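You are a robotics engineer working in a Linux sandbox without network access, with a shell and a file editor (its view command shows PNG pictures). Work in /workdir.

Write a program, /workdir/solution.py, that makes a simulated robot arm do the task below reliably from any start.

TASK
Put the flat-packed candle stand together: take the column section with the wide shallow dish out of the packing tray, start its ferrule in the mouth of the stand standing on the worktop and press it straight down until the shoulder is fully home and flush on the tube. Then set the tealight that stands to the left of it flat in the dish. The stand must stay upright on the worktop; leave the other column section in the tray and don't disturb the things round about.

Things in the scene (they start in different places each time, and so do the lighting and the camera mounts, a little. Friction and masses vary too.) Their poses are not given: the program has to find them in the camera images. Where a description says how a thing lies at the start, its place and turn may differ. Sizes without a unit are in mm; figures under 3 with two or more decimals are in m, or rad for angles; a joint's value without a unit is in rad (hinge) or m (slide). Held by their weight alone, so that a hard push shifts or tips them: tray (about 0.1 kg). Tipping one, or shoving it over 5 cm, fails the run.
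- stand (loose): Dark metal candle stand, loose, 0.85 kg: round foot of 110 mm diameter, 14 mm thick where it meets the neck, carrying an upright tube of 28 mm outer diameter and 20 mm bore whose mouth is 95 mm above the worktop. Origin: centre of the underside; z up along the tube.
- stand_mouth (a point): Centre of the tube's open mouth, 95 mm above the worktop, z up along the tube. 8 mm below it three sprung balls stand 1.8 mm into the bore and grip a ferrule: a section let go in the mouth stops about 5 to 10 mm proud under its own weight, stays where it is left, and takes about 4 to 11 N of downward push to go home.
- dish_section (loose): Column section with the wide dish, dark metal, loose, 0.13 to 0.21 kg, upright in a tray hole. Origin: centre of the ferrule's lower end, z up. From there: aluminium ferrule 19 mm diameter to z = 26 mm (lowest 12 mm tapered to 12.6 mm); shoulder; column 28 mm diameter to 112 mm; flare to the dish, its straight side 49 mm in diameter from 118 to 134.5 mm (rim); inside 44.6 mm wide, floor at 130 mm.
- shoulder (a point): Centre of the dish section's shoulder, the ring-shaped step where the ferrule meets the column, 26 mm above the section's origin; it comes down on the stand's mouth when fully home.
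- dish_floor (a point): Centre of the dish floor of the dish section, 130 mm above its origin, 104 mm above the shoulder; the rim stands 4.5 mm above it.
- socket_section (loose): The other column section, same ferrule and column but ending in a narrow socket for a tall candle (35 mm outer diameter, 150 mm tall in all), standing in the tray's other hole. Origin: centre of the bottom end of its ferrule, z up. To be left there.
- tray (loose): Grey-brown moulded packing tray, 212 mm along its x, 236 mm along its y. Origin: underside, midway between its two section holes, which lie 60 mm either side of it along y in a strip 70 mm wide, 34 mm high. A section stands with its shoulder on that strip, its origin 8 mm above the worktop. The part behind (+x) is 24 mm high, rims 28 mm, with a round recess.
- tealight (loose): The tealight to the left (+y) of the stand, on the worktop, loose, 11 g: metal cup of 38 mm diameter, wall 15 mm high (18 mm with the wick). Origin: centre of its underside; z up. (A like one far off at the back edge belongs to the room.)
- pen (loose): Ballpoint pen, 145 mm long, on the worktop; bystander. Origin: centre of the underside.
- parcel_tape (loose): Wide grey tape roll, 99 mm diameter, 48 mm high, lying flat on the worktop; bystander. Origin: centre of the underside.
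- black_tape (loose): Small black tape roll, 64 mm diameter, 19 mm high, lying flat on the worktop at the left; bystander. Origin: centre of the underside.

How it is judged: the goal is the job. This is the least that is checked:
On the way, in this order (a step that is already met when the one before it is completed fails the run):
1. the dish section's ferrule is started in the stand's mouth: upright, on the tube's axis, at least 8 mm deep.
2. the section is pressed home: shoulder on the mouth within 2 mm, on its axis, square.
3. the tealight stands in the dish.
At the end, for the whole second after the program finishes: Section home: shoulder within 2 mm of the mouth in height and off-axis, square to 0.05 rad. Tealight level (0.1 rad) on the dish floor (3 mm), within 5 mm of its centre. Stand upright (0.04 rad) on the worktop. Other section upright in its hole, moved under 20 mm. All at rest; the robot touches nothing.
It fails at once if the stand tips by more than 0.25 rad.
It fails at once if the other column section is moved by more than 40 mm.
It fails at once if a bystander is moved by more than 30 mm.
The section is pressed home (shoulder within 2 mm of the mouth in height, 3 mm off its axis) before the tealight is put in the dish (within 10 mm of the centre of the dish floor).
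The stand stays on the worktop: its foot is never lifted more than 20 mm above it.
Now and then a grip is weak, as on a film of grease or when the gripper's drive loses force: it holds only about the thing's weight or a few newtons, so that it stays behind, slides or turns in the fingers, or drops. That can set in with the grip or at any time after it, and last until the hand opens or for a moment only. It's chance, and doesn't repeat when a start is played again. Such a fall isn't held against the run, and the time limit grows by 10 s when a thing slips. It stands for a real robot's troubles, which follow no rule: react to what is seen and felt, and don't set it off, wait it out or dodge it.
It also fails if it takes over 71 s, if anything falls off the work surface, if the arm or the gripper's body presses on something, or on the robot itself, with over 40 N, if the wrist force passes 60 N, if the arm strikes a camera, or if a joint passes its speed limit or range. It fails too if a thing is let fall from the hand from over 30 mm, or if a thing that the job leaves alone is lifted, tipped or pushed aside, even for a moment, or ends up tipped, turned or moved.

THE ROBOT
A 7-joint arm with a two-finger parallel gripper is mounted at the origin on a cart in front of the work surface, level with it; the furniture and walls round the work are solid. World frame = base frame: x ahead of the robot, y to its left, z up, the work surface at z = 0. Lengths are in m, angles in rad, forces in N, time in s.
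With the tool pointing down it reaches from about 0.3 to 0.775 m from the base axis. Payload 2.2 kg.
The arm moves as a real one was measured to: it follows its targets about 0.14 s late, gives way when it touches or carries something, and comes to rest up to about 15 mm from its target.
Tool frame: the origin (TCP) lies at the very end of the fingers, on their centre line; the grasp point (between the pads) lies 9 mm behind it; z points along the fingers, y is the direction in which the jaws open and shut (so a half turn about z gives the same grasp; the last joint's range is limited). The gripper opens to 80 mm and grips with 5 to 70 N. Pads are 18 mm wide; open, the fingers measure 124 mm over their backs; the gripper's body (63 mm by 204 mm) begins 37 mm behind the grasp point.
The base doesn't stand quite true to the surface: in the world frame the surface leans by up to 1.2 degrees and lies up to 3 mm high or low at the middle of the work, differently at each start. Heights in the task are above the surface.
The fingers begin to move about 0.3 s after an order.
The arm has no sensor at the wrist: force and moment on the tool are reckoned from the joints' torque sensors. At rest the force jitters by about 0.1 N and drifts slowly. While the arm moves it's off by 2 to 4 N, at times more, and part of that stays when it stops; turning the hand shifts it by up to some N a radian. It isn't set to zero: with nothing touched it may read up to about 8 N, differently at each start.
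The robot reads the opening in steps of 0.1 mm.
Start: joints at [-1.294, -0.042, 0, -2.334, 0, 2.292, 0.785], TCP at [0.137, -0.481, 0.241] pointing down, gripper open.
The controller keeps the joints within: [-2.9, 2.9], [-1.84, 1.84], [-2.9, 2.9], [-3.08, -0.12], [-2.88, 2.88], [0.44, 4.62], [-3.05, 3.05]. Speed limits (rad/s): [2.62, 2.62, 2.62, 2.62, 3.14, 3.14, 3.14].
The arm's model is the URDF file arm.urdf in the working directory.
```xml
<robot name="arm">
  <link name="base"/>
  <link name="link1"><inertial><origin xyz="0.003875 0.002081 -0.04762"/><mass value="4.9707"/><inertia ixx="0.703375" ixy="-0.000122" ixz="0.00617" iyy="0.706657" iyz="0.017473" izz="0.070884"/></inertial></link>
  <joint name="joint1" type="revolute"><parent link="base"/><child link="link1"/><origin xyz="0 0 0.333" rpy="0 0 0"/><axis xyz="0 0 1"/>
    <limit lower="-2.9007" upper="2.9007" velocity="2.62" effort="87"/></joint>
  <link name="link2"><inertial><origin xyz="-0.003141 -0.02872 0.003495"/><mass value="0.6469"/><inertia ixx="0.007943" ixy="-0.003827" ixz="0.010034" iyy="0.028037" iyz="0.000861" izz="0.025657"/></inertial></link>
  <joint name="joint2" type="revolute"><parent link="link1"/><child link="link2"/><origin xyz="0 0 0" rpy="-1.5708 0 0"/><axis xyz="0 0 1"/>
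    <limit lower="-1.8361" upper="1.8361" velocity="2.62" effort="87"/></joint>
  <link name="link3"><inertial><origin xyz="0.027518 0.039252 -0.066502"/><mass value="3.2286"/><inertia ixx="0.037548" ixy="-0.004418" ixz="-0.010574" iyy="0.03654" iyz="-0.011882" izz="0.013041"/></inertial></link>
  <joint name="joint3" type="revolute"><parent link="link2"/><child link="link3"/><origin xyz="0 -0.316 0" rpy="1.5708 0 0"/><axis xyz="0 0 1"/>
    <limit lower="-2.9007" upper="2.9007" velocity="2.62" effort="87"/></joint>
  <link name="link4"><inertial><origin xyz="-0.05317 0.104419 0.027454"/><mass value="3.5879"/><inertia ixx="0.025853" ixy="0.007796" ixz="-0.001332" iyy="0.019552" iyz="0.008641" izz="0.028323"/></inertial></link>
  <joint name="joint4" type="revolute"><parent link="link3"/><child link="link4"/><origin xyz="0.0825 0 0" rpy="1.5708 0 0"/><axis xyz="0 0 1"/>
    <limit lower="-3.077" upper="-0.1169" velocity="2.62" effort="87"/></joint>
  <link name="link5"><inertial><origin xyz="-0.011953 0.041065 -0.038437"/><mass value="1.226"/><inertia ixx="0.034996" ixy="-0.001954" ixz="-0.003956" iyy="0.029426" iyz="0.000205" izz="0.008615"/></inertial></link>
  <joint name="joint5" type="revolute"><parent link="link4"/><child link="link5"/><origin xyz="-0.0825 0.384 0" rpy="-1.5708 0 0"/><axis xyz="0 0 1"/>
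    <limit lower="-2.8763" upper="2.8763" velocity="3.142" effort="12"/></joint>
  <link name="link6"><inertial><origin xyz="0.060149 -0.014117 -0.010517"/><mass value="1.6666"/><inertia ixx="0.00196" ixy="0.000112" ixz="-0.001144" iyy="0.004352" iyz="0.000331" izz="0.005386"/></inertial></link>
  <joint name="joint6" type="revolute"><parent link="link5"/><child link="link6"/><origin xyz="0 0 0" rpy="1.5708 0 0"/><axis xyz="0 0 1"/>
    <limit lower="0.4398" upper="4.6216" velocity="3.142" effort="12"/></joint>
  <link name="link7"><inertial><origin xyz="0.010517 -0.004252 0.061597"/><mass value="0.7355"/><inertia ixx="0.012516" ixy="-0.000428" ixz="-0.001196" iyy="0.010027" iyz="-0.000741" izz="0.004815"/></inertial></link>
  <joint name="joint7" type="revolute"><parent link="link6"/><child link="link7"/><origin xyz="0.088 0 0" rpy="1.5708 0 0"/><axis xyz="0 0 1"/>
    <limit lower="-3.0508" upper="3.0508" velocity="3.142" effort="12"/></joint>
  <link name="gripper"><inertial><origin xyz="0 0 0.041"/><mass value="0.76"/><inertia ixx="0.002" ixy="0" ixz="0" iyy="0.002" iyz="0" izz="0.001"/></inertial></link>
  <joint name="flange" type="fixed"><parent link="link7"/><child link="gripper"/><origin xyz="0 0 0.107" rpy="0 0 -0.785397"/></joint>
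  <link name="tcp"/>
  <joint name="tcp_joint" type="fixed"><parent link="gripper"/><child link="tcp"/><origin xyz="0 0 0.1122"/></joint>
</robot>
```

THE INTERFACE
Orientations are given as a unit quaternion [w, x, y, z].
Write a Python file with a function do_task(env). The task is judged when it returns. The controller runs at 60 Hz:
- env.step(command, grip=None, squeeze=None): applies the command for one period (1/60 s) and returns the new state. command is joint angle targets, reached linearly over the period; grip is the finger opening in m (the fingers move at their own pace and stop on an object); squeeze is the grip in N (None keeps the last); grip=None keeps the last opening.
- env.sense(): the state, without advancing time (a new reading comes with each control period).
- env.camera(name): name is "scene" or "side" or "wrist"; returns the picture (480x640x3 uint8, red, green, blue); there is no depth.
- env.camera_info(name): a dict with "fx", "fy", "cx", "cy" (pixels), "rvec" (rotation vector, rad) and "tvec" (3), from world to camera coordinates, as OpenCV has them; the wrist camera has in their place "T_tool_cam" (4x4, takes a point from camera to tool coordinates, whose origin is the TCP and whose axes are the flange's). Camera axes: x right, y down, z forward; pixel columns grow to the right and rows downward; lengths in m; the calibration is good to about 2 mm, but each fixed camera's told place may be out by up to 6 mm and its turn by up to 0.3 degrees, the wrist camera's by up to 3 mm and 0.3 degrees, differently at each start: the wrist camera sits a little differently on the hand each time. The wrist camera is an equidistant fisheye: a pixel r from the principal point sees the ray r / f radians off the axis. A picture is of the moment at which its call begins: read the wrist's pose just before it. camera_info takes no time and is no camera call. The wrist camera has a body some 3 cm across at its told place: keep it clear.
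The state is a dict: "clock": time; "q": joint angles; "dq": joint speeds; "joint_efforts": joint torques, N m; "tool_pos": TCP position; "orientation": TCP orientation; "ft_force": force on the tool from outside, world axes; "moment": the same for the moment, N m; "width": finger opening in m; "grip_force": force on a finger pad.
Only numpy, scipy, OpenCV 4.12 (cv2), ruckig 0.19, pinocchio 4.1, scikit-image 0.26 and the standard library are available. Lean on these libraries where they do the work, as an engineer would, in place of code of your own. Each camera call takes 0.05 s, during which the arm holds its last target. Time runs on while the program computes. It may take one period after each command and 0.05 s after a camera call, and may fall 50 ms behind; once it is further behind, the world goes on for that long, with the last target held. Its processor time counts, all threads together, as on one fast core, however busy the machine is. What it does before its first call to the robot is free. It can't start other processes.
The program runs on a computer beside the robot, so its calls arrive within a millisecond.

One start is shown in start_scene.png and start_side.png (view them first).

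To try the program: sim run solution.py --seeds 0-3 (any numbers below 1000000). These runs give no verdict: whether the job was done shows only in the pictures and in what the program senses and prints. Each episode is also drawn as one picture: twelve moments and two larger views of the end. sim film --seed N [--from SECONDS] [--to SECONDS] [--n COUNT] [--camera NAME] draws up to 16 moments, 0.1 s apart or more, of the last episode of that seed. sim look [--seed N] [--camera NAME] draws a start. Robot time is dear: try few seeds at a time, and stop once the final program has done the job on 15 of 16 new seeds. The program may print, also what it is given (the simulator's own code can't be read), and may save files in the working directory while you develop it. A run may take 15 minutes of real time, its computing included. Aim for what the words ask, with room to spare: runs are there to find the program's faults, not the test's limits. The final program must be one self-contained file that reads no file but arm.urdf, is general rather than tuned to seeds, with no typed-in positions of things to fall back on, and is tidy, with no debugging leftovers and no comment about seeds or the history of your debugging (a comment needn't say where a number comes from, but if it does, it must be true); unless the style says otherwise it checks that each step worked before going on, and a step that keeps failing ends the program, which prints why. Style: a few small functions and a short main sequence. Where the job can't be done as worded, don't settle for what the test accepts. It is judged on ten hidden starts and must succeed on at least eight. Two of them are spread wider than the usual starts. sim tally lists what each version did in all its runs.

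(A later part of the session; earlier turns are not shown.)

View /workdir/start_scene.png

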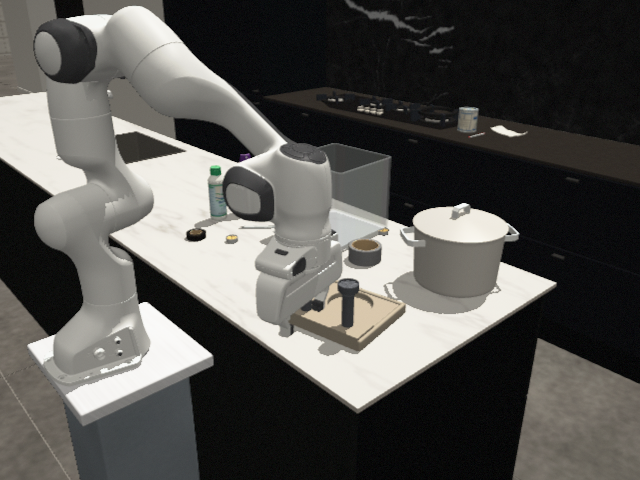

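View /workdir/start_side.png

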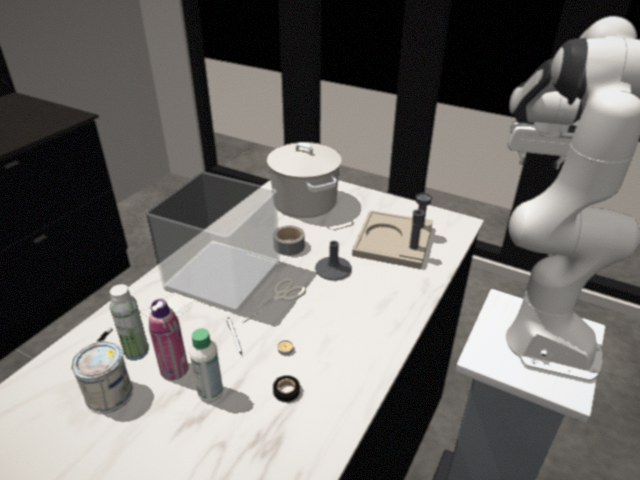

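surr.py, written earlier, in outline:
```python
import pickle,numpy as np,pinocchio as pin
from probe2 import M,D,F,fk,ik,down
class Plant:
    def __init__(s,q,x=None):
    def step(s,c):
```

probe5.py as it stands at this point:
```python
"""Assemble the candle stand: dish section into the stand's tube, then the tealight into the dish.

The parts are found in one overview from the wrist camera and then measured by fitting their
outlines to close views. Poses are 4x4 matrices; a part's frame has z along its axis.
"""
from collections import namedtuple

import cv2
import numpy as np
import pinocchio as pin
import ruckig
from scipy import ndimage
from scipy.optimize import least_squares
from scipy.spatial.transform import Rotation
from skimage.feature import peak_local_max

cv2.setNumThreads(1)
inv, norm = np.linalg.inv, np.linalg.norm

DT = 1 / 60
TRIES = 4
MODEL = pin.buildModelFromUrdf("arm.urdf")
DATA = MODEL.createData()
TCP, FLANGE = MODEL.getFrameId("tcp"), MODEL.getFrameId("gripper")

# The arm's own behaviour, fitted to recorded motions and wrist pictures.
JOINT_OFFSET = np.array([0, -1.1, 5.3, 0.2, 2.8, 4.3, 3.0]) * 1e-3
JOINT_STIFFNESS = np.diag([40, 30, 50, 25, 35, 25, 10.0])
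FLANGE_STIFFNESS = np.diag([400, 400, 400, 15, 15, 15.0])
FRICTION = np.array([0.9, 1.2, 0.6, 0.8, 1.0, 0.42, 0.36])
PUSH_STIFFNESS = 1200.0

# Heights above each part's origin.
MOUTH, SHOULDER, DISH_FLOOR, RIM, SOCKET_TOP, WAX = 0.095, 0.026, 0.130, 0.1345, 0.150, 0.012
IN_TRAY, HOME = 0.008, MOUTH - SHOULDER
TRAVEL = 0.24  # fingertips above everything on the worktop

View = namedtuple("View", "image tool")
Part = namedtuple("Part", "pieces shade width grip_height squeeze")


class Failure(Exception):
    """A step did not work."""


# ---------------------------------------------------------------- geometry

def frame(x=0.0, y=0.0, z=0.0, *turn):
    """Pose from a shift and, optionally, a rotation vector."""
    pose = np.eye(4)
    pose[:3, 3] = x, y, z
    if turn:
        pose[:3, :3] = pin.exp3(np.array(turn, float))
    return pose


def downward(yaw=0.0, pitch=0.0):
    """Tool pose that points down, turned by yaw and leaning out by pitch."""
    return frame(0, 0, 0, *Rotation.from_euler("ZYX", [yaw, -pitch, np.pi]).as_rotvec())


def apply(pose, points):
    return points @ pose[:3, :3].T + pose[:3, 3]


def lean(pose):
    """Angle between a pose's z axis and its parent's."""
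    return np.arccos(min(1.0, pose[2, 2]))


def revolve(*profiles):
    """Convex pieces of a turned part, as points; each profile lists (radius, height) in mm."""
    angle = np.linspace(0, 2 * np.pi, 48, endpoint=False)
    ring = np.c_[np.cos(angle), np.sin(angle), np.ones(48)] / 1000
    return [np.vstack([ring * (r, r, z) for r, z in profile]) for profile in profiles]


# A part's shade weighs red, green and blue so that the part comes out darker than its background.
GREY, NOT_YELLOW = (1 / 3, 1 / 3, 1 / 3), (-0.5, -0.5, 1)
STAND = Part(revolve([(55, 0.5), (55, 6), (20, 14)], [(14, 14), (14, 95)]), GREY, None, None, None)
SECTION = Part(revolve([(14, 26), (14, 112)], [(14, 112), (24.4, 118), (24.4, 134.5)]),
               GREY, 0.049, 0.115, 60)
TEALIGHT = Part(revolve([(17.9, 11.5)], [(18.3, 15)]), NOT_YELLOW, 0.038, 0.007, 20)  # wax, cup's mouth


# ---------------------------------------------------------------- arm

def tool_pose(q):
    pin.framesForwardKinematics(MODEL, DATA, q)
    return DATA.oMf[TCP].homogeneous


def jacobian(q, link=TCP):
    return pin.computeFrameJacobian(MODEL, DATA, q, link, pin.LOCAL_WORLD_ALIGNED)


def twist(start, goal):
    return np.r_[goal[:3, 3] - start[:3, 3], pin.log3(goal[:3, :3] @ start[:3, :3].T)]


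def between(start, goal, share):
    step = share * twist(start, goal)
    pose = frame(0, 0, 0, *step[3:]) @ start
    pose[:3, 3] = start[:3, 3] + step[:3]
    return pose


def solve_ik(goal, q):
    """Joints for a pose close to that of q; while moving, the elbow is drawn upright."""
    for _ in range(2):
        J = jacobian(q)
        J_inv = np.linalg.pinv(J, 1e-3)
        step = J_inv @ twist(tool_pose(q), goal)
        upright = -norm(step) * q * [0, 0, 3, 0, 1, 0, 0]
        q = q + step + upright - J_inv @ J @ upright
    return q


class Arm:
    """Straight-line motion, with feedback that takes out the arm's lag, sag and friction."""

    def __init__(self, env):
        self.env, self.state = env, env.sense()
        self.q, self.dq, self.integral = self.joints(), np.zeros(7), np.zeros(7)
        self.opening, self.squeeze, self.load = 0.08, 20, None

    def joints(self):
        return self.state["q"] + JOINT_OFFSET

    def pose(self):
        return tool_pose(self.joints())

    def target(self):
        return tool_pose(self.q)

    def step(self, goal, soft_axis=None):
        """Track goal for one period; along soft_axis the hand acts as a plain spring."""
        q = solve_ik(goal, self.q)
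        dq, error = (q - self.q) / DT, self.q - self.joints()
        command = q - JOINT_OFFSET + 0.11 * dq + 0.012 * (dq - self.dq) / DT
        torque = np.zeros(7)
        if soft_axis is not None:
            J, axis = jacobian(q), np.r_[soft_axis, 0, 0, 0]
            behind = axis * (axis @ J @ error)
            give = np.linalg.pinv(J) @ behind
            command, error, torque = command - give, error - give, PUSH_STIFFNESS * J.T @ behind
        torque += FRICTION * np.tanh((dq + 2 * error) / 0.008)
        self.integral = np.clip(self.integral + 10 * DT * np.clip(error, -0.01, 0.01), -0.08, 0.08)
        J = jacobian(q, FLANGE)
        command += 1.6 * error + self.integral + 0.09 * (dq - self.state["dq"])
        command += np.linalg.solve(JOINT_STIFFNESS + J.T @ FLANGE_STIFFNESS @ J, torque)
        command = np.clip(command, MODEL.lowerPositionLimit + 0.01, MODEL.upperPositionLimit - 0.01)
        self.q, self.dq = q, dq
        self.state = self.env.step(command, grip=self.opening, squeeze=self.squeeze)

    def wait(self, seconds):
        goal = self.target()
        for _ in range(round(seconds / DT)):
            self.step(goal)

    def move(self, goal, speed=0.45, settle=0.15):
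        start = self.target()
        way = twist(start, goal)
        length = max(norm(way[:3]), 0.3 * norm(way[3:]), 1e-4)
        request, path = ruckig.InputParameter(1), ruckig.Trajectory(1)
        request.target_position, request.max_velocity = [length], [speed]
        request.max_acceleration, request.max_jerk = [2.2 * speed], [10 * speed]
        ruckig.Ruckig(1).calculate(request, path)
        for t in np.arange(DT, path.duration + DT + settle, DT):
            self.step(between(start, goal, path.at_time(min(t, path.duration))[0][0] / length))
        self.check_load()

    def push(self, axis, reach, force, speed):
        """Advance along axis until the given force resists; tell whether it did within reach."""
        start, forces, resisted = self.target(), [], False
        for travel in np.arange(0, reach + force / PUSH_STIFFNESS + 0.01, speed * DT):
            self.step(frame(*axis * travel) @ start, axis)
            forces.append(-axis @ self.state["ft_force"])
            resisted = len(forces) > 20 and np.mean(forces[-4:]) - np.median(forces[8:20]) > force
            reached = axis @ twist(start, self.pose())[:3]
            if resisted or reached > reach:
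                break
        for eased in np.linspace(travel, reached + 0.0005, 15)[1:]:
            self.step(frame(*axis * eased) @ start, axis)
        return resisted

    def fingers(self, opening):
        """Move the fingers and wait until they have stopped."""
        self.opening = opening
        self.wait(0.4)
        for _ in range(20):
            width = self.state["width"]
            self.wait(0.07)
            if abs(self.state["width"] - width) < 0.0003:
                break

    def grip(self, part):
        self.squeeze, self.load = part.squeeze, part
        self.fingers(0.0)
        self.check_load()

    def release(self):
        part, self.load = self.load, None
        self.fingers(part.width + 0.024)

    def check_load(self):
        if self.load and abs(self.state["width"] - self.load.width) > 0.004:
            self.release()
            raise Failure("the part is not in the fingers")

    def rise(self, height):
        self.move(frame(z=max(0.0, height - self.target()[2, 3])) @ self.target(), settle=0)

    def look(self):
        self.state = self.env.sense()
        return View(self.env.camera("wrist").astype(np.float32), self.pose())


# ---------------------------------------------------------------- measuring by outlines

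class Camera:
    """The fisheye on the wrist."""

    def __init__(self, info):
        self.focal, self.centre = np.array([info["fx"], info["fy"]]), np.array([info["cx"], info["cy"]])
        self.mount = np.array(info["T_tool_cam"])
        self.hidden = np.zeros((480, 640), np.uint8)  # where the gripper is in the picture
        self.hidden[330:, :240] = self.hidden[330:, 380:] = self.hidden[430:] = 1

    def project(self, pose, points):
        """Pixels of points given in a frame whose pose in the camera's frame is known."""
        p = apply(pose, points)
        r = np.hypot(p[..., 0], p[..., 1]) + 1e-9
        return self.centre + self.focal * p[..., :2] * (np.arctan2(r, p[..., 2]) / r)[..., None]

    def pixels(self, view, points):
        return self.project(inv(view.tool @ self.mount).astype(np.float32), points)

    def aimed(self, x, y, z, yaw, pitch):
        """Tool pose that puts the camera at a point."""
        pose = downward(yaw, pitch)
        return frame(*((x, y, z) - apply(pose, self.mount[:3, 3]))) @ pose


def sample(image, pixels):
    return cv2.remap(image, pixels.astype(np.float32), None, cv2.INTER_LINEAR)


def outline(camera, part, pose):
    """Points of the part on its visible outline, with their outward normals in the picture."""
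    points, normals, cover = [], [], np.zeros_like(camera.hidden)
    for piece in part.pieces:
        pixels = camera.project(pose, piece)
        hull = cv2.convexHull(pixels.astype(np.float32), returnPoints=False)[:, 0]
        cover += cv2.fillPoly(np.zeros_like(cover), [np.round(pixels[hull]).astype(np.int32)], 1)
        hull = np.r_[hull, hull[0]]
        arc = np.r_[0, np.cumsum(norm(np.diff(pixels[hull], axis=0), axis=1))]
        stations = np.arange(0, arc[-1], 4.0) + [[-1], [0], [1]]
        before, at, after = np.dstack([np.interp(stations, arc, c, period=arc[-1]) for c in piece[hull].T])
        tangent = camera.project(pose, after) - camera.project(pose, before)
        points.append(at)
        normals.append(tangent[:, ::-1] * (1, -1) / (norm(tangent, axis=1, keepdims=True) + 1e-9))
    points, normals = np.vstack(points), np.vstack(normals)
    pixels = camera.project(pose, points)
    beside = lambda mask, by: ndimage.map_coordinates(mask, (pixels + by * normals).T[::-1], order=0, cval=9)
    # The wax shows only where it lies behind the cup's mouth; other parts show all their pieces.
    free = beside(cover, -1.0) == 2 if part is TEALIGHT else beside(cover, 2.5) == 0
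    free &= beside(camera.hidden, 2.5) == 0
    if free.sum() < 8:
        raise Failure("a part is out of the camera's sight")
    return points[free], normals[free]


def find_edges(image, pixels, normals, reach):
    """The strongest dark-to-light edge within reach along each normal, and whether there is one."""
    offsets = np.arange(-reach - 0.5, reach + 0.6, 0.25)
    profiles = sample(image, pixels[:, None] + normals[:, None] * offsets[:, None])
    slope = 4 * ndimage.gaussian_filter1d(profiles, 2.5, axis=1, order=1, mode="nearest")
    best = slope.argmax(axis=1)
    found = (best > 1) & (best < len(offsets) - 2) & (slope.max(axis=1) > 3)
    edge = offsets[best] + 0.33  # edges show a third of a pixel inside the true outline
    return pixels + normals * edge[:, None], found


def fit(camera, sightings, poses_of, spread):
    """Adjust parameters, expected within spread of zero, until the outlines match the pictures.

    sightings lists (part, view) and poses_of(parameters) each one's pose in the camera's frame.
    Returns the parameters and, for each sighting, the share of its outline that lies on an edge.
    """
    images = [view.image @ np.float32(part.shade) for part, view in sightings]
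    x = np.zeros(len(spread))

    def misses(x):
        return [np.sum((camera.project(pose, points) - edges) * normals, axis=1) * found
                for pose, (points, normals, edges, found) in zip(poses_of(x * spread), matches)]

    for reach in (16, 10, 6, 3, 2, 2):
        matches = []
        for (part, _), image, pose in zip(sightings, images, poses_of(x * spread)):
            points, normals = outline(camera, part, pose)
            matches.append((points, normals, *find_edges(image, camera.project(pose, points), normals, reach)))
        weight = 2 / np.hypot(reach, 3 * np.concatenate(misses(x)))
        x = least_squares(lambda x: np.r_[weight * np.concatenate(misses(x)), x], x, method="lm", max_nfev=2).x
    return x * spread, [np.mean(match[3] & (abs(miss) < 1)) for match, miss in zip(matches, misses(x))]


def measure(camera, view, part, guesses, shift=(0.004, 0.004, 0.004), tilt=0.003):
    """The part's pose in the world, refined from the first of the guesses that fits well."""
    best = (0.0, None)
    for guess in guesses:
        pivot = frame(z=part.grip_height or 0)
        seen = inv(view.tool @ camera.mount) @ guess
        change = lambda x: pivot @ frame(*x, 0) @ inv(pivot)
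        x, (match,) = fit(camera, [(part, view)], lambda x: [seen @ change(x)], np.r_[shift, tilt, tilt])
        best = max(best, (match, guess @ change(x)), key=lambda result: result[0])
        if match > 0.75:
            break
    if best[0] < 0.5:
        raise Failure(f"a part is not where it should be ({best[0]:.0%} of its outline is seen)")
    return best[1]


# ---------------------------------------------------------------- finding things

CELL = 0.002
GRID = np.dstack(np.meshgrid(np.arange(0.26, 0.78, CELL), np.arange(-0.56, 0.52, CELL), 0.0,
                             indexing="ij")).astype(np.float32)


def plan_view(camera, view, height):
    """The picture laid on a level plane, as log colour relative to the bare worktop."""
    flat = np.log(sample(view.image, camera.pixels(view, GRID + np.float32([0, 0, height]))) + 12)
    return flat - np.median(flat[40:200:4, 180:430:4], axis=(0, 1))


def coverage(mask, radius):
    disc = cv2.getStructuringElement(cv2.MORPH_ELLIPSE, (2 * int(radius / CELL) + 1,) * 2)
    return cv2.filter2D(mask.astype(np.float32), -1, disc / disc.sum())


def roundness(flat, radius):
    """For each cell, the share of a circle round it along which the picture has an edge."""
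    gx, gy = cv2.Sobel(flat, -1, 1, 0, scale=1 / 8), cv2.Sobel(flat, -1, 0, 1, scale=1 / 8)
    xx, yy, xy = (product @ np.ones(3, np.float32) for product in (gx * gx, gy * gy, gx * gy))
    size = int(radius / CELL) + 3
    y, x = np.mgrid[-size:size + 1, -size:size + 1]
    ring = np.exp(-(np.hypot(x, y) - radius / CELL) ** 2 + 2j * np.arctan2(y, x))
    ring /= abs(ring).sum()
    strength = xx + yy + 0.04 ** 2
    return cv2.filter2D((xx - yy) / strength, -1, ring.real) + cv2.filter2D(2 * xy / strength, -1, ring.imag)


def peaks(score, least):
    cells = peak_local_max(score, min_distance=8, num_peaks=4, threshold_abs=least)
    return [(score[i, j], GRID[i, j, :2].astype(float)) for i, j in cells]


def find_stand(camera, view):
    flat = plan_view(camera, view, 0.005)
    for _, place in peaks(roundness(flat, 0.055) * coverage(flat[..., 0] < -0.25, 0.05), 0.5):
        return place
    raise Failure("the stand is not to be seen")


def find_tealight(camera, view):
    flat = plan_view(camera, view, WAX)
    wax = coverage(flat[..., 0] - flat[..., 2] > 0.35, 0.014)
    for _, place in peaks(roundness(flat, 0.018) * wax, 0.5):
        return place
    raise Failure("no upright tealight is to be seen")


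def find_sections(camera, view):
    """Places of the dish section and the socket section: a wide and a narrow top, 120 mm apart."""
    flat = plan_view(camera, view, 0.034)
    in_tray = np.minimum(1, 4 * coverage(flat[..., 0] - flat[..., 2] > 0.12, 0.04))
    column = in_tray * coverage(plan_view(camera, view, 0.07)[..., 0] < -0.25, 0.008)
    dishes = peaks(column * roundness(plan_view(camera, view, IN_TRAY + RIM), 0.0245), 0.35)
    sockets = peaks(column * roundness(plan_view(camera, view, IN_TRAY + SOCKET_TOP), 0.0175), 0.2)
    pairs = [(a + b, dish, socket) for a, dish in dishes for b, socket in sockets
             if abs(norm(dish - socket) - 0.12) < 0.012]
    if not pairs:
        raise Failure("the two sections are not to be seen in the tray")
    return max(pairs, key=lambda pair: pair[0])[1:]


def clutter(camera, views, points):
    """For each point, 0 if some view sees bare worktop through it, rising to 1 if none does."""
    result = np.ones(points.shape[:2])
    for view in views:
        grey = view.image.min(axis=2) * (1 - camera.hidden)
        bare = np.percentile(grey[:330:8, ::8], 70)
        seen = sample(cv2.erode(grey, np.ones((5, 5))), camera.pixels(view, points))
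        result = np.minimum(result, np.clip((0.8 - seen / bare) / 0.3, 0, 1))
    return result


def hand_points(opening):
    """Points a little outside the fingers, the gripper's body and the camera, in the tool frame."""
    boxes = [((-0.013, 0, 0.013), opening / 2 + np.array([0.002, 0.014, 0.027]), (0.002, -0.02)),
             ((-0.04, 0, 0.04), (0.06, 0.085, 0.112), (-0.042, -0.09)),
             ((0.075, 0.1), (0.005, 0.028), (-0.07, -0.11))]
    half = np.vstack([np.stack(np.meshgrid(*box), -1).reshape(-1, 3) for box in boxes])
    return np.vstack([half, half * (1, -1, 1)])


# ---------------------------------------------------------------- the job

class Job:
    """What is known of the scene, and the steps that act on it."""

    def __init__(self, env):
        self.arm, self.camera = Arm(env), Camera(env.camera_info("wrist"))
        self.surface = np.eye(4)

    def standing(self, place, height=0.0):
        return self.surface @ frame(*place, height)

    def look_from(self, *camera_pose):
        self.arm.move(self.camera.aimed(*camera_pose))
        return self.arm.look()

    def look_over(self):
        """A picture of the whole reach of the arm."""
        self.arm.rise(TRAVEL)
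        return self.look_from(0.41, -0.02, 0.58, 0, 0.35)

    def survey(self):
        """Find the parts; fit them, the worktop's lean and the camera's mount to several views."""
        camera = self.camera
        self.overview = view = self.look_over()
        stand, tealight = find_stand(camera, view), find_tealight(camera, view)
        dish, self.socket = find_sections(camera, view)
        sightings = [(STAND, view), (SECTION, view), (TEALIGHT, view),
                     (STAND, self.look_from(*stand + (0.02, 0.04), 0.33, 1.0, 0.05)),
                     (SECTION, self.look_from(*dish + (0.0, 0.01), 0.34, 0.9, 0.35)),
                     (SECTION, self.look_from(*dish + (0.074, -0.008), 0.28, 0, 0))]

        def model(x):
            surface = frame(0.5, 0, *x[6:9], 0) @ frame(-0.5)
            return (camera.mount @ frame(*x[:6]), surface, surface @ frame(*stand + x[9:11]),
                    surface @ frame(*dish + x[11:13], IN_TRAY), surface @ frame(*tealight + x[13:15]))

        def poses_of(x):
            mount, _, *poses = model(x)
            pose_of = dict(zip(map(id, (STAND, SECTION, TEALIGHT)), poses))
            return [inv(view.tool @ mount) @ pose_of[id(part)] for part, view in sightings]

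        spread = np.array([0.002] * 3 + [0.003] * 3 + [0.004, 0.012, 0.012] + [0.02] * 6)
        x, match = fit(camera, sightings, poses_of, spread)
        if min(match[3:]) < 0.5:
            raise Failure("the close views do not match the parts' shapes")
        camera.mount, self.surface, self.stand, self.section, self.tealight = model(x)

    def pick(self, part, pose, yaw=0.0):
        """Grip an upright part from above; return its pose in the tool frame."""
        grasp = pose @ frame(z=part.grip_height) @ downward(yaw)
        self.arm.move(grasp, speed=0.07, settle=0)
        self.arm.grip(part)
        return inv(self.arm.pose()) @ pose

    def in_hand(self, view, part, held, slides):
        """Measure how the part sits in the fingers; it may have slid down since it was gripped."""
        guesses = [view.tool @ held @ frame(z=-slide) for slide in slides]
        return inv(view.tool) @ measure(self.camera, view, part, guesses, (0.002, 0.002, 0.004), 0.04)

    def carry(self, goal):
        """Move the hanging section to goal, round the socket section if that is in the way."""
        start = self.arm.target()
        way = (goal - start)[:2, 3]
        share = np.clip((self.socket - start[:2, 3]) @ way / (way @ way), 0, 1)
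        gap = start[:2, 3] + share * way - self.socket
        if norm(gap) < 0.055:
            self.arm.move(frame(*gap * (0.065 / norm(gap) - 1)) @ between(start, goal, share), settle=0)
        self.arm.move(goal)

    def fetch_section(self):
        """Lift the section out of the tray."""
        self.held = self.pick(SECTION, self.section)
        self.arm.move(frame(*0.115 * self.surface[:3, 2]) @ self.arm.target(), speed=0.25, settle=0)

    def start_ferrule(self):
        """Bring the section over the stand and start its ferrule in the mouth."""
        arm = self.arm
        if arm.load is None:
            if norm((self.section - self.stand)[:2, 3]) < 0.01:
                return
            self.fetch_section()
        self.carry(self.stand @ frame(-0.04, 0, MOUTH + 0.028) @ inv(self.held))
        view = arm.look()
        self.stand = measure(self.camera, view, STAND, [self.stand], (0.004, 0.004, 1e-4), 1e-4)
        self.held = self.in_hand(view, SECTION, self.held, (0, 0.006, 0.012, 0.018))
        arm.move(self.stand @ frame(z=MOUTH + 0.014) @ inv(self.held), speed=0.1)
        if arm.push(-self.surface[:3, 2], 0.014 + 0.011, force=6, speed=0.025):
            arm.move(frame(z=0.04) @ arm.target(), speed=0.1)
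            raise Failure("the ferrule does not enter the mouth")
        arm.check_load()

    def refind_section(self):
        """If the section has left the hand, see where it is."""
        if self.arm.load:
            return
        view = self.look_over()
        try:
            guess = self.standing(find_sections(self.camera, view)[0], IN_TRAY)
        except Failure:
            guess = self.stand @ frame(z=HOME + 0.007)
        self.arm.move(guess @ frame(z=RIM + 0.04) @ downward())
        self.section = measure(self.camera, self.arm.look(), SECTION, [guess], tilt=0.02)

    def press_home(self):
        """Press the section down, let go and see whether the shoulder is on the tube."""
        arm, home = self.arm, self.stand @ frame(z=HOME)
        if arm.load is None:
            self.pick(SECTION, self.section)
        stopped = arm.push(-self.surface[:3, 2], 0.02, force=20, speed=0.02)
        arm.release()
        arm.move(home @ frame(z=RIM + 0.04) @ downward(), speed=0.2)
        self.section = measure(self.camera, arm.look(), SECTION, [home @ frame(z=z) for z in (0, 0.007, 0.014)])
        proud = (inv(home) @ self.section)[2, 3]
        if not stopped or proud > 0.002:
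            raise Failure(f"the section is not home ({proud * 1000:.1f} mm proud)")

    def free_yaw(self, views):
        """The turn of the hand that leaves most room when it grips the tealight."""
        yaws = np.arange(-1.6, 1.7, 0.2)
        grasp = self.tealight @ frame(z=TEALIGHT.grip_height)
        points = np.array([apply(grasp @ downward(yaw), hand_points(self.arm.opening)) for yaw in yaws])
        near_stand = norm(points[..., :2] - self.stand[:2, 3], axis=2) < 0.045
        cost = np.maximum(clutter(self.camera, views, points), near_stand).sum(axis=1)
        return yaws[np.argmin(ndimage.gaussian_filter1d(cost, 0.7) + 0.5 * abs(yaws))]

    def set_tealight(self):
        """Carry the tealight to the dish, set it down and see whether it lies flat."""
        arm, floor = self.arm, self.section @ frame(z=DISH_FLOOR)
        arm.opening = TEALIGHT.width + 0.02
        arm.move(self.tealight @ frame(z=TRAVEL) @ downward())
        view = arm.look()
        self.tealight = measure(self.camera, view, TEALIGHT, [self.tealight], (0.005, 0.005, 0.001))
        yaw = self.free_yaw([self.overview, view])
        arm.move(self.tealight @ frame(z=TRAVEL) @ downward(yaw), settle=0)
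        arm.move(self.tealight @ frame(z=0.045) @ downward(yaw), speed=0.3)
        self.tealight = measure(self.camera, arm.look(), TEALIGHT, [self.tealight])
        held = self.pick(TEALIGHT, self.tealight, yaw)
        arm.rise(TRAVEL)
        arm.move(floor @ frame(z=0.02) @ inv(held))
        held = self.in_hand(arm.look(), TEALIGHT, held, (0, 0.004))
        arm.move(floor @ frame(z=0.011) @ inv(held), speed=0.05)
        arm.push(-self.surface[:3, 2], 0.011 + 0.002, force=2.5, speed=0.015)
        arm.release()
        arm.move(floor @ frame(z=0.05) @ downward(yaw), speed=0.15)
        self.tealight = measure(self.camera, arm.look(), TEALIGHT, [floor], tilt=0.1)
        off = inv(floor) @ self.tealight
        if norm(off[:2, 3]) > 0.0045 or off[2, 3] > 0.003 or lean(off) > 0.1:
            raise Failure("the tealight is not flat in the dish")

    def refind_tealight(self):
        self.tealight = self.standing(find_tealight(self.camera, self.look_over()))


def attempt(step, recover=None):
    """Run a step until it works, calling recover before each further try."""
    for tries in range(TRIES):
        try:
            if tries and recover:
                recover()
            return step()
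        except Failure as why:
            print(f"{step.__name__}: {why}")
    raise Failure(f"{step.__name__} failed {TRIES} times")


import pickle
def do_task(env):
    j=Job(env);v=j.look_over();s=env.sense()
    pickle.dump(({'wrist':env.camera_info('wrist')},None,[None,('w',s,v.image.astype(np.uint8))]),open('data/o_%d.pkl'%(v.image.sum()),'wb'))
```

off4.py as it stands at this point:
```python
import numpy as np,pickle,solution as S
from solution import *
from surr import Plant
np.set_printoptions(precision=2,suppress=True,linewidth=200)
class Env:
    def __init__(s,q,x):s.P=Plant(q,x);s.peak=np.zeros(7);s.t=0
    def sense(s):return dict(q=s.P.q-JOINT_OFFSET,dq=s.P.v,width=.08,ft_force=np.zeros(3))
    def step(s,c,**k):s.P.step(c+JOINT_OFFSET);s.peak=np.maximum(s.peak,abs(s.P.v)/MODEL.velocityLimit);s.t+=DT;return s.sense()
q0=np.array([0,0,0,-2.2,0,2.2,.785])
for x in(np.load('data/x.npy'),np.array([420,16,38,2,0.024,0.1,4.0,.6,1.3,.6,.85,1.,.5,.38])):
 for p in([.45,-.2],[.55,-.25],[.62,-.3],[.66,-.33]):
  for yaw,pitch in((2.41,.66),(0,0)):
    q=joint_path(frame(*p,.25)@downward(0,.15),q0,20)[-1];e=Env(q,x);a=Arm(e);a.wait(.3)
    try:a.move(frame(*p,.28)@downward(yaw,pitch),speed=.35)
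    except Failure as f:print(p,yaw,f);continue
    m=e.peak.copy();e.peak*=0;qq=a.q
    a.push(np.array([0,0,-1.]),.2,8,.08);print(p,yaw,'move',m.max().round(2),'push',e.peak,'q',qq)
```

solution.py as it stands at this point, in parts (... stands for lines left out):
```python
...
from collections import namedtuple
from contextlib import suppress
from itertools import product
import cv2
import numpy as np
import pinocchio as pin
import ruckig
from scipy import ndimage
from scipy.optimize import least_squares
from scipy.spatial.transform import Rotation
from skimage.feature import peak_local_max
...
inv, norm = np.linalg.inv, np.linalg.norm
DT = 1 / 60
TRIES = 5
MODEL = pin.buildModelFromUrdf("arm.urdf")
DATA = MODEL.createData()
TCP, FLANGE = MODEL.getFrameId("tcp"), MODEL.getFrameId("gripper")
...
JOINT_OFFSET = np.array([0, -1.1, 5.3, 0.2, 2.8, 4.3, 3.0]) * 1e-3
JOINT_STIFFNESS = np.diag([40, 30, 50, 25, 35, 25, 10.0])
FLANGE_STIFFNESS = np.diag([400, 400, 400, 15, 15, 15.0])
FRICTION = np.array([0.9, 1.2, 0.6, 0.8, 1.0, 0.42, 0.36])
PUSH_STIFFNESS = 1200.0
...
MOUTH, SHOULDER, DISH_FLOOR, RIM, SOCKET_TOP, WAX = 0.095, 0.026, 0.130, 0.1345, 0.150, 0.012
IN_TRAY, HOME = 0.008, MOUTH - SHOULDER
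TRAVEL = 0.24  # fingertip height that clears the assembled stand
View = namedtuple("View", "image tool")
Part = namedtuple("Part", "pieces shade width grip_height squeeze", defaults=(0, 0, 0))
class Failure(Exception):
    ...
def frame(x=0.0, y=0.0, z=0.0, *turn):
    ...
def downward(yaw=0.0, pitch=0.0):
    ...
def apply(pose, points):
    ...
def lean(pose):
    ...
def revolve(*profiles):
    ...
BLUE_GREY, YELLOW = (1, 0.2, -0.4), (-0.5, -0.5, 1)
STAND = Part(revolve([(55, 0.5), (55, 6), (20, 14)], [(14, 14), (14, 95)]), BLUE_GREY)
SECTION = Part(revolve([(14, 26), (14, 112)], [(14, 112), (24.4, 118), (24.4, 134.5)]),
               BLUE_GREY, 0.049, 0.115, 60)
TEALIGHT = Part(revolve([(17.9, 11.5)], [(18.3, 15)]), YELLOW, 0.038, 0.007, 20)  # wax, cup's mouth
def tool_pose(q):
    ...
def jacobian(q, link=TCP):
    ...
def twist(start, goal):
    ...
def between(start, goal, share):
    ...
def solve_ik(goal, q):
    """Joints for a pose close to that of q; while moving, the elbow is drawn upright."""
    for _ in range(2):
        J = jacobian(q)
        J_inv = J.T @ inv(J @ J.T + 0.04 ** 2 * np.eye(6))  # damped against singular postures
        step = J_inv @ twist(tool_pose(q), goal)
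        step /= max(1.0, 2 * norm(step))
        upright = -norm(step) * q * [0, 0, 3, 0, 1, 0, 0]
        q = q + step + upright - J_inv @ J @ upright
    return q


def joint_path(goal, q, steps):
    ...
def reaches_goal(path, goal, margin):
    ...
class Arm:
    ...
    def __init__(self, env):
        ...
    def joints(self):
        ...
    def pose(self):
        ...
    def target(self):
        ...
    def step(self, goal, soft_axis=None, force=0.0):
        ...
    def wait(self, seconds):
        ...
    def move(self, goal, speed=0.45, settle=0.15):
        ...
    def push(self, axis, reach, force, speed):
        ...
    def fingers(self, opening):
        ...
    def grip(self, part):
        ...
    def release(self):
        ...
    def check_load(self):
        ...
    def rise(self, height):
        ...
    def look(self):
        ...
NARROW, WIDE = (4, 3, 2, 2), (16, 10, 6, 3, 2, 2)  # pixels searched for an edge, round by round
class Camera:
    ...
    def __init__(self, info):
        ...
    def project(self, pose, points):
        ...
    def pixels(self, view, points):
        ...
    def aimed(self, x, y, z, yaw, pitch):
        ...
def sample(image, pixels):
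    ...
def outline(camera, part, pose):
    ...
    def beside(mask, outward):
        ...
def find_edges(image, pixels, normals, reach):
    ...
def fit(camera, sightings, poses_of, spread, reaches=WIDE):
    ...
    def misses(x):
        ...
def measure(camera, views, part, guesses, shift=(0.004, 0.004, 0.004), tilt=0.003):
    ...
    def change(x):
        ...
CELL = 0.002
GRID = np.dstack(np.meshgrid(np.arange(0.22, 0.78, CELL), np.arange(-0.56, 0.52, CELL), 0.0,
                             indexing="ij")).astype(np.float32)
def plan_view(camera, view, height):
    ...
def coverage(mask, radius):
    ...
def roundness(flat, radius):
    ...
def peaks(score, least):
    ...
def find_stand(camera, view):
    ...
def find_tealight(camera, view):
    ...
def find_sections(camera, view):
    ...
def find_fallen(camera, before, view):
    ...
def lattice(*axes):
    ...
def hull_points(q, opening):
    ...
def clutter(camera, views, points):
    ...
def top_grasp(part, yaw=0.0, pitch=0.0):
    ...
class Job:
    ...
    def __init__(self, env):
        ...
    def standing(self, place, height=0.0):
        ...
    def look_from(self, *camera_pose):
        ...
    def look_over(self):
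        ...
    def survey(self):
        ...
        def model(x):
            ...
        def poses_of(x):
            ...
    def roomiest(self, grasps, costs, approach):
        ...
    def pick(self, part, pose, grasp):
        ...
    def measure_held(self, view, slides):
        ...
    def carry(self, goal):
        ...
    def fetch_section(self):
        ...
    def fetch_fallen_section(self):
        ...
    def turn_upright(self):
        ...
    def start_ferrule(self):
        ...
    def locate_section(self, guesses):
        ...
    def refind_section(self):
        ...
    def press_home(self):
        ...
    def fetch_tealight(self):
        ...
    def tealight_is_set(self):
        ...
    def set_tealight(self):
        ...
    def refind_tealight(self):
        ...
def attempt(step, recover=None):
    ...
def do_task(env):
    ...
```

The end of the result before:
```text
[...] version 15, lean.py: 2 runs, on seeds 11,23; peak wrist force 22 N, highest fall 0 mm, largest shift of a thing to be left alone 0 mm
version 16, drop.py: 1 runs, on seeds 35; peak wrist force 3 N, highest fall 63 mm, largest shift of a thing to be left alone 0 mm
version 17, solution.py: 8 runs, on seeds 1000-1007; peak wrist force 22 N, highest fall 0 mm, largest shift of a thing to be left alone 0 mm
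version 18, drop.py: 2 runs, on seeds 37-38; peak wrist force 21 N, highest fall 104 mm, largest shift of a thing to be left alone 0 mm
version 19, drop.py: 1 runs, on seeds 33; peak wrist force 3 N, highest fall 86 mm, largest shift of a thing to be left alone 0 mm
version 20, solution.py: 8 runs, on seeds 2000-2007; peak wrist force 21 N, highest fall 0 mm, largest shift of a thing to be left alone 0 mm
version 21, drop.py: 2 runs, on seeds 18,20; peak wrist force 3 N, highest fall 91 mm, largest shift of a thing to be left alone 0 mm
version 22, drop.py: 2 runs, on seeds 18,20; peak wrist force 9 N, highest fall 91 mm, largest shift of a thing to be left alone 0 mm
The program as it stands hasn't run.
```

```bash
cd /workdir && sed -n 308,512p solution.py; cat droptail.py drop.txt devtail.py
```

```text

    def beside(mask, outward):
        return ndimage.map_coordinates(mask, (pixels + outward * normals).T[::-1], order=0, cval=9)

    # The wax shows only where it lies behind the cup's mouth; other parts show all their pieces.
    free = beside(cover, -1.0) == 2 if part is TEALIGHT else beside(cover, 2.5) == 0
    free &= beside(camera.hidden, 2.5) == 0
    if free.sum() < 8:
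        raise Failure("a part is out of the camera's sight")
    return points[free], normals[free]


def find_edges(image, pixels, normals, reach):
    """The strongest dark-to-light edge within reach along each normal, and whether there is one."""
    offsets = np.arange(-reach - 0.5, reach + 0.6, 0.25)
    profiles = sample(image, pixels[:, None] + normals[:, None] * offsets[:, None])
    slope = 4 * ndimage.gaussian_filter1d(profiles, 2.5, axis=1, order=1, mode="nearest")
    best = slope.argmax(axis=1)
    found = (best > 1) & (best < len(offsets) - 2) & (slope.max(axis=1) > 3)
    edge = offsets[best] + 0.33  # edges show a third of a pixel inside the true outline
    return pixels + normals * edge[:, None], found


def fit(camera, sightings, poses_of, spread, reaches=WIDE):
    """Adjust parameters, expected within spread of zero, until the outlines match the pictures.

    sightings lists (part, view) and poses_of(parameters) each one's pose in the camera's frame.
    Returns the parameters and, for each sighting, the share of its outline that lies on an edge.
    """
    images = [view.image @ np.float32(part.shade) for part, view in sightings]
    x = np.zeros(len(spread))

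    def misses(x):
        return [np.sum((camera.project(pose, points) - edges) * normals, axis=1) * found
                for pose, (points, normals, edges, found) in zip(poses_of(x * spread), matches)]

    for reach in reaches:
        matches = []
        for (part, _), image, pose in zip(sightings, images, poses_of(x * spread)):
            points, normals = outline(camera, part, pose)
            edges, found = find_edges(image, camera.project(pose, points), normals, reach)
            matches.append((points, normals, edges, found))
        weight = 2 / np.hypot(reach, 3 * np.concatenate(misses(x)))
        x = least_squares(lambda x: np.r_[weight * np.concatenate(misses(x)), x], x,
                          method="lm", max_nfev=2).x
    return x * spread, [np.mean(match[3] & (abs(miss) < 1)) for match, miss in zip(matches, misses(x))]


def measure(camera, views, part, guesses, shift=(0.004, 0.004, 0.004), tilt=0.003):
    """The part's pose in the world, refined from the guess that fits best."""
    def change(x):
        return frame(z=part.grip_height) @ frame(*x, 0) @ frame(z=-part.grip_height)

    best, spread = (0.0, None), np.r_[shift, tilt, tilt]
    for reaches, guess in product((NARROW, WIDE), guesses):
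        seen = inv([view.tool @ camera.mount for view in views]) @ guess
        x, match = fit(camera, [(part, view) for view in views], lambda x: seen @ change(x), spread, reaches)
        best = max(best, (np.mean(match), guess @ change(x)), key=lambda result: result[0])
        if best[0] > 0.85:
            break
    if best[0] < 0.5:
        raise Failure(f"a part is not where it should be ({best[0]:.0%} of its outline is seen)")
    return best[1]


# ---------------------------------------------------------------- finding things

CELL = 0.002
GRID = np.dstack(np.meshgrid(np.arange(0.22, 0.78, CELL), np.arange(-0.56, 0.52, CELL), 0.0,
                             indexing="ij")).astype(np.float32)


def plan_view(camera, view, height):
    """The picture laid on a level plane, as log colour relative to the bare worktop."""
    flat = np.log(sample(view.image, camera.pixels(view, GRID + np.float32([0, 0, height]))) + 12)
    return flat - np.median(flat[60:220:4, 180:430:4], axis=(0, 1))


def coverage(mask, radius):
    disc = cv2.getStructuringElement(cv2.MORPH_ELLIPSE, (2 * int(radius / CELL) + 1,) * 2)
    return cv2.filter2D(mask.astype(np.float32), -1, disc / disc.sum())


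def roundness(flat, radius):
    """For each cell, the share of a circle round it along which the picture has an edge."""
    gx, gy = cv2.Sobel(flat, -1, 1, 0, scale=1 / 8), cv2.Sobel(flat, -1, 0, 1, scale=1 / 8)
    xx, yy, xy = (term @ np.ones(3, np.float32) for term in (gx * gx, gy * gy, gx * gy))
    size = int(radius / CELL) + 3
    y, x = np.mgrid[-size:size + 1, -size:size + 1]
    ring = np.exp(-(np.hypot(x, y) - radius / CELL) ** 2 + 2j * np.arctan2(y, x))
    ring /= abs(ring).sum()
    strength = xx + yy + 0.04 ** 2
    return cv2.filter2D((xx - yy) / strength, -1, ring.real) + cv2.filter2D(2 * xy / strength, -1, ring.imag)


def peaks(score, least):
    cells = peak_local_max(score, min_distance=8, num_peaks=8, threshold_abs=least)
    return [(score[i, j], GRID[i, j, :2].astype(float)) for i, j in cells]


def find_stand(camera, view):
    flat = plan_view(camera, view, 0.005)
    for _, place in peaks(roundness(flat, 0.055) * coverage(flat[..., 0] < -0.25, 0.05), 0.5):
        return place
    raise Failure("the stand is not to be seen")


def find_tealight(camera, view):
    flat = plan_view(camera, view, WAX)
    wax = coverage(flat[..., 0] - flat[..., 2] > 0.35, 0.014)
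    for _, place in peaks(roundness(flat, 0.018) * wax, 0.5):
        return place
    raise Failure("no upright tealight is to be seen")


def find_sections(camera, view):
    """Places of the dish section and the socket section: a wide and a narrow top, 120 mm apart."""
    flat = plan_view(camera, view, 0.034)
    tan = np.minimum(flat[..., 0] - flat[..., 1], flat[..., 1] - flat[..., 2]) > 0.015
    column = np.minimum(1, 3 * coverage(tan, 0.04))
    column *= coverage(plan_view(camera, view, 0.07)[..., 0] < -0.15, 0.008)
    dishes = peaks(column * roundness(plan_view(camera, view, IN_TRAY + RIM), 0.0245), 0.45)
    sockets = peaks(column * roundness(plan_view(camera, view, IN_TRAY + SOCKET_TOP), 0.0175), 0.25)
    pairs = [(a + b, dish, socket) for a, dish in dishes for b, socket in sockets
             if abs(norm(dish - socket) - 0.12) < 0.014]
    if not pairs:
        raise Failure("the two sections are not to be seen in the tray")
    return max(pairs, key=lambda pair: pair[0])[1:]


def find_fallen(camera, before, view):
    """Poses in which the dish section may lie, from what has turned dark since an earlier picture."""
    then, now = (plan_view(camera, v, 0.025)[..., 0] for v in (before, view))
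    darkened = ndimage.binary_closing((now < -0.6) & (now < then - 0.35), np.ones((5, 5)))
    labels, count = ndimage.label(ndimage.binary_opening(darkened, np.ones((7, 7))))
    if not count:
        raise Failure("the dish section is not to be seen")
    cells = GRID[labels == 1 + np.argmax(np.bincount(labels.flat)[1:])][:, :2]
    dx, dy = np.linalg.eigh(np.cov(cells.T))[1][:, -1]
    lying = frame(0, 0, 0, 0, np.pi / 2 - 0.11, 0) @ frame(z=-0.085)  # on its shoulder and its dish
    return [frame(*cells.mean(axis=0), height, 0, 0, np.arctan2(dy, dx) + flip) @ lying
            for height in (0.021, 0.047) for flip in (0, np.pi)]


# ---------------------------------------------------------------- room for the hand

def lattice(*axes):
    return np.stack(np.meshgrid(*axes), -1).reshape(-1, 3)


def hull_points(q, opening):
    """Points in the world a little outside the fingers, the gripper's body, the camera and the wrist."""
    half = np.vstack([lattice((-0.013, 0, 0.013), opening / 2 + np.array([0.003, 0.014, 0.027]), (0, -0.02)),
                      lattice((-0.038, 0, 0.038), (0.03, 0.06, 0.085, 0.11), (-0.042, -0.09)),
                      lattice((0.075, 0.098), (0.005, 0.028), (-0.07, -0.11))])
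    points = [apply(tool_pose(q), np.vstack([half, half * (1, -1, 1)]))]
    ball = np.delete(lattice(*[(-1, 0, 1)] * 3), 13, axis=0)
    ball = 0.056 * ball / norm(ball, axis=1, keepdims=True)
    for joint, centre in ((5, (0, 0, 0)), (5, (0, 0.07, 0)), (7, (0, 0, 0)), (7, (0, 0, 0.07))):
        points.append(apply(DATA.oMi[joint].homogeneous, ball + centre))
    return np.vstack(points)


def clutter(camera, views, points):
    """For each point, 0 if some view sees bare worktop through it or under it; up to 1 if none does."""
    result = 1.0 * (points[..., 2] < TRAVEL) * (points[..., 0] > 0.3)  # over the worktop
    for view in views:
        grey = view.image.min(axis=2) * (1 - camera.hidden)
        dark = (0.8 - cv2.erode(grey, np.ones((5, 5))) / np.percentile(grey[:330:8, ::8], 70)) / 0.6
        for share in (0, 0.33, 0.67, 1):
            seen = 1 - sample(1 - np.clip(dark, 0, 1), camera.pixels(view, points * (1, 1, share)))
            result = np.minimum(result, seen ** 2)
    return result


def top_grasp(part, yaw=0.0, pitch=0.0):
    """Tool pose in an upright part's frame; a leaning hand stays higher by its pads' low corner."""
    return frame(z=part.grip_height + 0.008 * abs(np.sin(pitch))) @ downward(yaw, pitch)


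# ---------------------------------------------------------------- the job

class Job:
    """What is known of the scene, and the steps that act on it."""

    def __init__(self, env):
        self.arm, self.camera = Arm(env), Camera(env.camera_info("wrist"))
        self.surface = self.stand = self.section = self.tealight = self.socket = self.held = None
        self.stand_size = (0.014, MOUTH)  # radius and height
        self.slants = list(product((0.6, 0.8, 1.0, 1.25, 1.5), (0, np.pi)))  # untried ways to a lying section

    def standing(self, place, height=0.0):
        return self.surface @ frame(*place, height)

    def look_from(self, *camera_pose):
        self.arm.move(self.camera.aimed(*camera_pose))
        return self.arm.look()

    def look_over(self):
        """A picture of the whole reach of the arm."""
        self.arm.rise(TRAVEL)
        return self.look_from(0.41, -0.02, 0.58, 0, 0.35)

    def survey(self):
        """Find the parts; fit them, the worktop's lean and the camera's mount to several views."""

# ---- development: faults injected to exercise the recovery
MODES=eval(open('drop.txt').read())
_st=Arm.step;_D=dict(t0=None,done=False)
def _step(self,*a,**k):
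    if self.load is None and _D['t0'] is None:return _st(self,*a,**k)
    r=_J[0].section[0,3]*1e5 if _D['t0'] is None else _D['r']
    r=_D.setdefault('r',r);WHAT,LO,HI,HOW=MODES[int(r)%len(MODES)]
    if not _D['done'] and self.load is WHAT and self.state['grip_force']>5 and _D['t0'] is None:
        _D['t0']=self.state['clock']+LO+(HI-LO)*(r%1);print(_t(),'FAULT',HOW,round(_D['t0'],1))
    if _D['t0'] and not _D['done'] and self.state['clock']>_D['t0']:
        if HOW=='drop':
            self.opening=WHAT.width+.003
            if self.state['clock']>_D['t0']+.35:self.opening=0;_D['done']=True;print(_t(),'DROPPED at',self.pose()[:3,3]*1e3)
        elif self.load is None:_D['done']=True
        elif HOW=='loose':self.opening=WHAT.width+.001
        else:self.squeeze=5
    return _st(self,*a,**k)
Arm.step=_step
[(SECTION,1.7,2.4,'drop')]

# ---- development logging
import pickle,os,time,traceback
np.set_printoptions(precision=1,suppress=True,linewidth=200)
LOG=[];VIEWS=[];_J=[]
def _wrap(cls,name,after):
    f=getattr(cls,name)
    def g(self,*a,**k):
        r=f(self,*a,**k);after(self,r,*a,**k);return r
    g.__name__=name;setattr(cls,name,g)
def _t(): return f"{_J[0].arm.state['clock']:5.1f}"
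_wrap(Job,'__init__',lambda s,r,*a:_J.append(s))
_wrap(Arm,'step',lambda s,r,goal,*a,**k:LOG.append((None,s.q-JOINT_OFFSET,goal[:3,3].copy(),goal[:3,:3].copy(),dict(s.state,tool_pos=s.pose()[:3,3].copy()))))
_wrap(Arm,'look',lambda s,r:VIEWS.append((s.state['clock'],r.image.astype(np.uint8),r.tool)))
def _p(s,r,axis,reach,force,speed):
    print(_t(),'push',force,r,'tcp in stand',(inv(_J[0].stand)@s.pose())[:3,3]*1e3,'w',round(s.state['width']*1e3,1))
_wrap(Arm,'push',_p)
_wrap(Job,'roomiest',lambda s,r,g,*c:print(_t(),'choice',r,'yaw,pitch deg',Rotation.from_matrix(g[r][:3,:3]).as_euler('ZYX',degrees=True)))
_wrap(Job,'survey',lambda s,r:print(_t(),'survey',[x[:3,3]*1e3 for x in(s.stand,s.section,s.tealight)],s.socket*1e3))
_fit=fit;_M=[]
def fit(c,s,*a):
    x,m=_fit(c,s,*a);_M.append((round(min(m)*100),x))
    if len(s)>1:print(_t(),' fit',x*1e3,np.array(m)*100)
    return x,m
_me=measure
def measure(c,v,p,*a,**k):
    _M.clear()
    try:return _me(c,v,p,*a,**k)
    finally:
        if _M:print(_t(),' ',{id(STAND):'stand',id(SECTION):'sec',id(TEALIGHT):'tea'}[id(p)],[m[0] for m in _M],max(_M,key=lambda m:m[0])[1]*1e3)
_do=do_task
def do_task(env):
    try:_do(env)
    except Exception: traceback.print_exc();raise
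    finally:
        j=_J[0];key='%d_%d'%tuple(np.round(j.stand[:2,3]*1e3)) if hasattr(j,'stand') else str(time.time())
        print(_t(),'key',key)
        pickle.dump((dict(mount=j.camera.mount,info=env.camera_info('wrist'),**{k:v for k,v in vars(j).items() if isinstance(v,np.ndarray)}),LOG,VIEWS),open(f'data/r_{key}.pkl','wb'))
```

```bash
cd /workdir && python3 - <<'E'
s=open('solution.py').read()
s=s.replace("J_inv = J.T @ inv(J @ J.T + 0.04 ** 2 * np.eye(6))  # damped against singular postures","J_inv = np.linalg.pinv(J, 1e-3)")
open('solution.py','w').write(s)
E
cat > off7.py <<'E'
import numpy as np
from solution import *
from surr import Plant
class Env:
    def __init__(s,q,x):s.P=Plant(q,x);s.peak=0
    def sense(s):return dict(q=s.P.q-JOINT_OFFSET,dq=s.P.v,width=.08,ft_force=np.zeros(3))
    def step(s,c,**k):s.P.step(c+JOINT_OFFSET);s.peak=max(s.peak,max(abs(s.P.v)/MODEL.velocityLimit));return s.sense()
q0=np.array([0,0,0,-2.2,0,2.2,.785]);x=np.load('data/x.npy')
for pitch in(0,.25,.48):
  for r in(.32,.35,.38,.42,.46,.5,.6,.72):
    o=[]
    for yaw in(0,.1,.4,1.):
      G=frame(r,0,.01)@frame(0,0,0,.02,0,0)@downward(yaw,pitch)
      q=joint_path(frame(z=.24)@G,q0,20)[-1];e=Env(q,x);a=Arm(e);a.wait(.2)
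      p=joint_path(G,q,10);sv=min(np.linalg.svd(jacobian(k))[1][-1] for k in p)
      try:a.move(frame(z=.04)@G,speed=.3);a.move(G,speed=.07);a.move(frame(z=.24)@G);o.append(f'{e.peak:.2f}/q6 {p[:,5].max():.2f}/sv {sv:.3f}')
      except Failure:o.append('-')
    print(pitch,r,*o,sep='  ')
E
python3 off7.py
```

```text
0  0.32  0.65/q6 3.17/sv 0.084  0.65/q6 3.17/sv 0.083  0.65/q6 3.17/sv 0.083  0.65/q6 3.17/sv 0.081
0  0.35  0.60/q6 3.12/sv 0.122  0.60/q6 3.12/sv 0.122  0.60/q6 3.12/sv 0.121  0.60/q6 3.12/sv 0.119
0  0.38  0.54/q6 3.06/sv 0.156  0.54/q6 3.06/sv 0.155  0.54/q6 3.06/sv 0.154  0.54/q6 3.06/sv 0.153
0  0.42  0.48/q6 2.99/sv 0.194  0.48/q6 2.99/sv 0.193  0.48/q6 2.99/sv 0.193  0.48/q6 2.99/sv 0.192
0  0.46  0.43/q6 2.92/sv 0.224  0.43/q6 2.92/sv 0.224  0.43/q6 2.92/sv 0.224  0.43/q6 2.92/sv 0.224
0  0.5  0.39/q6 2.85/sv 0.218  0.39/q6 2.85/sv 0.218  0.39/q6 2.85/sv 0.218  0.39/q6 2.85/sv 0.218
0  0.6  0.32/q6 2.66/sv 0.188  0.31/q6 2.66/sv 0.188  0.32/q6 2.66/sv 0.188  0.32/q6 2.66/sv 0.187
0  0.72  0.26/q6 2.37/sv 0.123  0.26/q6 2.37/sv 0.123  0.26/q6 2.37/sv 0.123  0.26/q6 2.37/sv 0.123
0.25  0.32  -  -  -  0.70/q6 2.93/sv 0.050
0.25  0.35  8.76/q6 3.57/sv 0.032  -  0.70/q6 3.09/sv 0.023  0.66/q6 2.94/sv 0.065
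0.25  0.38  2.29/q6 3.25/sv 0.014  0.71/q6 3.18/sv 0.021  0.72/q6 3.08/sv 0.040  0.63/q6 2.96/sv 0.075
0.25  0.42  1.12/q6 3.42/sv 0.048  1.02/q6 3.42/sv 0.041  0.72/q6 3.16/sv 0.040  0.56/q6 2.98/sv 0.083
0.25  0.46  0.52/q6 3.33/sv 0.086  0.52/q6 3.33/sv 0.078  0.52/q6 3.26/sv 0.066  0.47/q6 2.97/sv 0.105
0.25  0.5  0.46/q6 3.25/sv 0.123  0.46/q6 3.25/sv 0.118  0.46/q6 3.19/sv 0.106  0.42/q6 2.94/sv 0.135
0.25  0.6  0.37/q6 3.05/sv 0.205  0.37/q6 3.05/sv 0.199  0.36/q6 3.00/sv 0.184  0.34/q6 2.80/sv 0.184
0.25  0.72  0.30/q6 2.79/sv 0.160  0.30/q6 2.79/sv 0.159  0.30/q6 2.75/sv 0.156  0.28/q6 2.56/sv 0.144
0.48  0.32  -  -  -  -
0.48  0.35  -  -  -  0.68/q6 2.73/sv 0.077
0.48  0.38  -  -  0.77/q6 4.00/sv 0.038  0.65/q6 2.71/sv 0.096
0.48  0.42  2.42/q6 3.83/sv 0.040  7.04/q6 3.82/sv 0.004  0.83/q6 3.08/sv 0.037  0.55/q6 2.73/sv 0.119
0.48  0.46  -  1.22/q6 3.20/sv 0.016  0.66/q6 2.99/sv 0.059  0.47/q6 2.75/sv 0.132
0.48  0.5  5.26/q6 3.65/sv 0.024  0.70/q6 3.19/sv 0.032  0.67/q6 3.00/sv 0.075  0.43/q6 2.77/sv 0.136
0.48  0.6  0.42/q6 3.42/sv 0.104  0.43/q6 3.42/sv 0.098  0.47/q6 3.31/sv 0.071  0.36/q6 2.77/sv 0.159
0.48  0.72  0.34/q6 3.16/sv 0.177  0.34/q6 3.15/sv 0.172  0.34/q6 3.05/sv 0.153  0.30/q6 2.64/sv 0.148
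```

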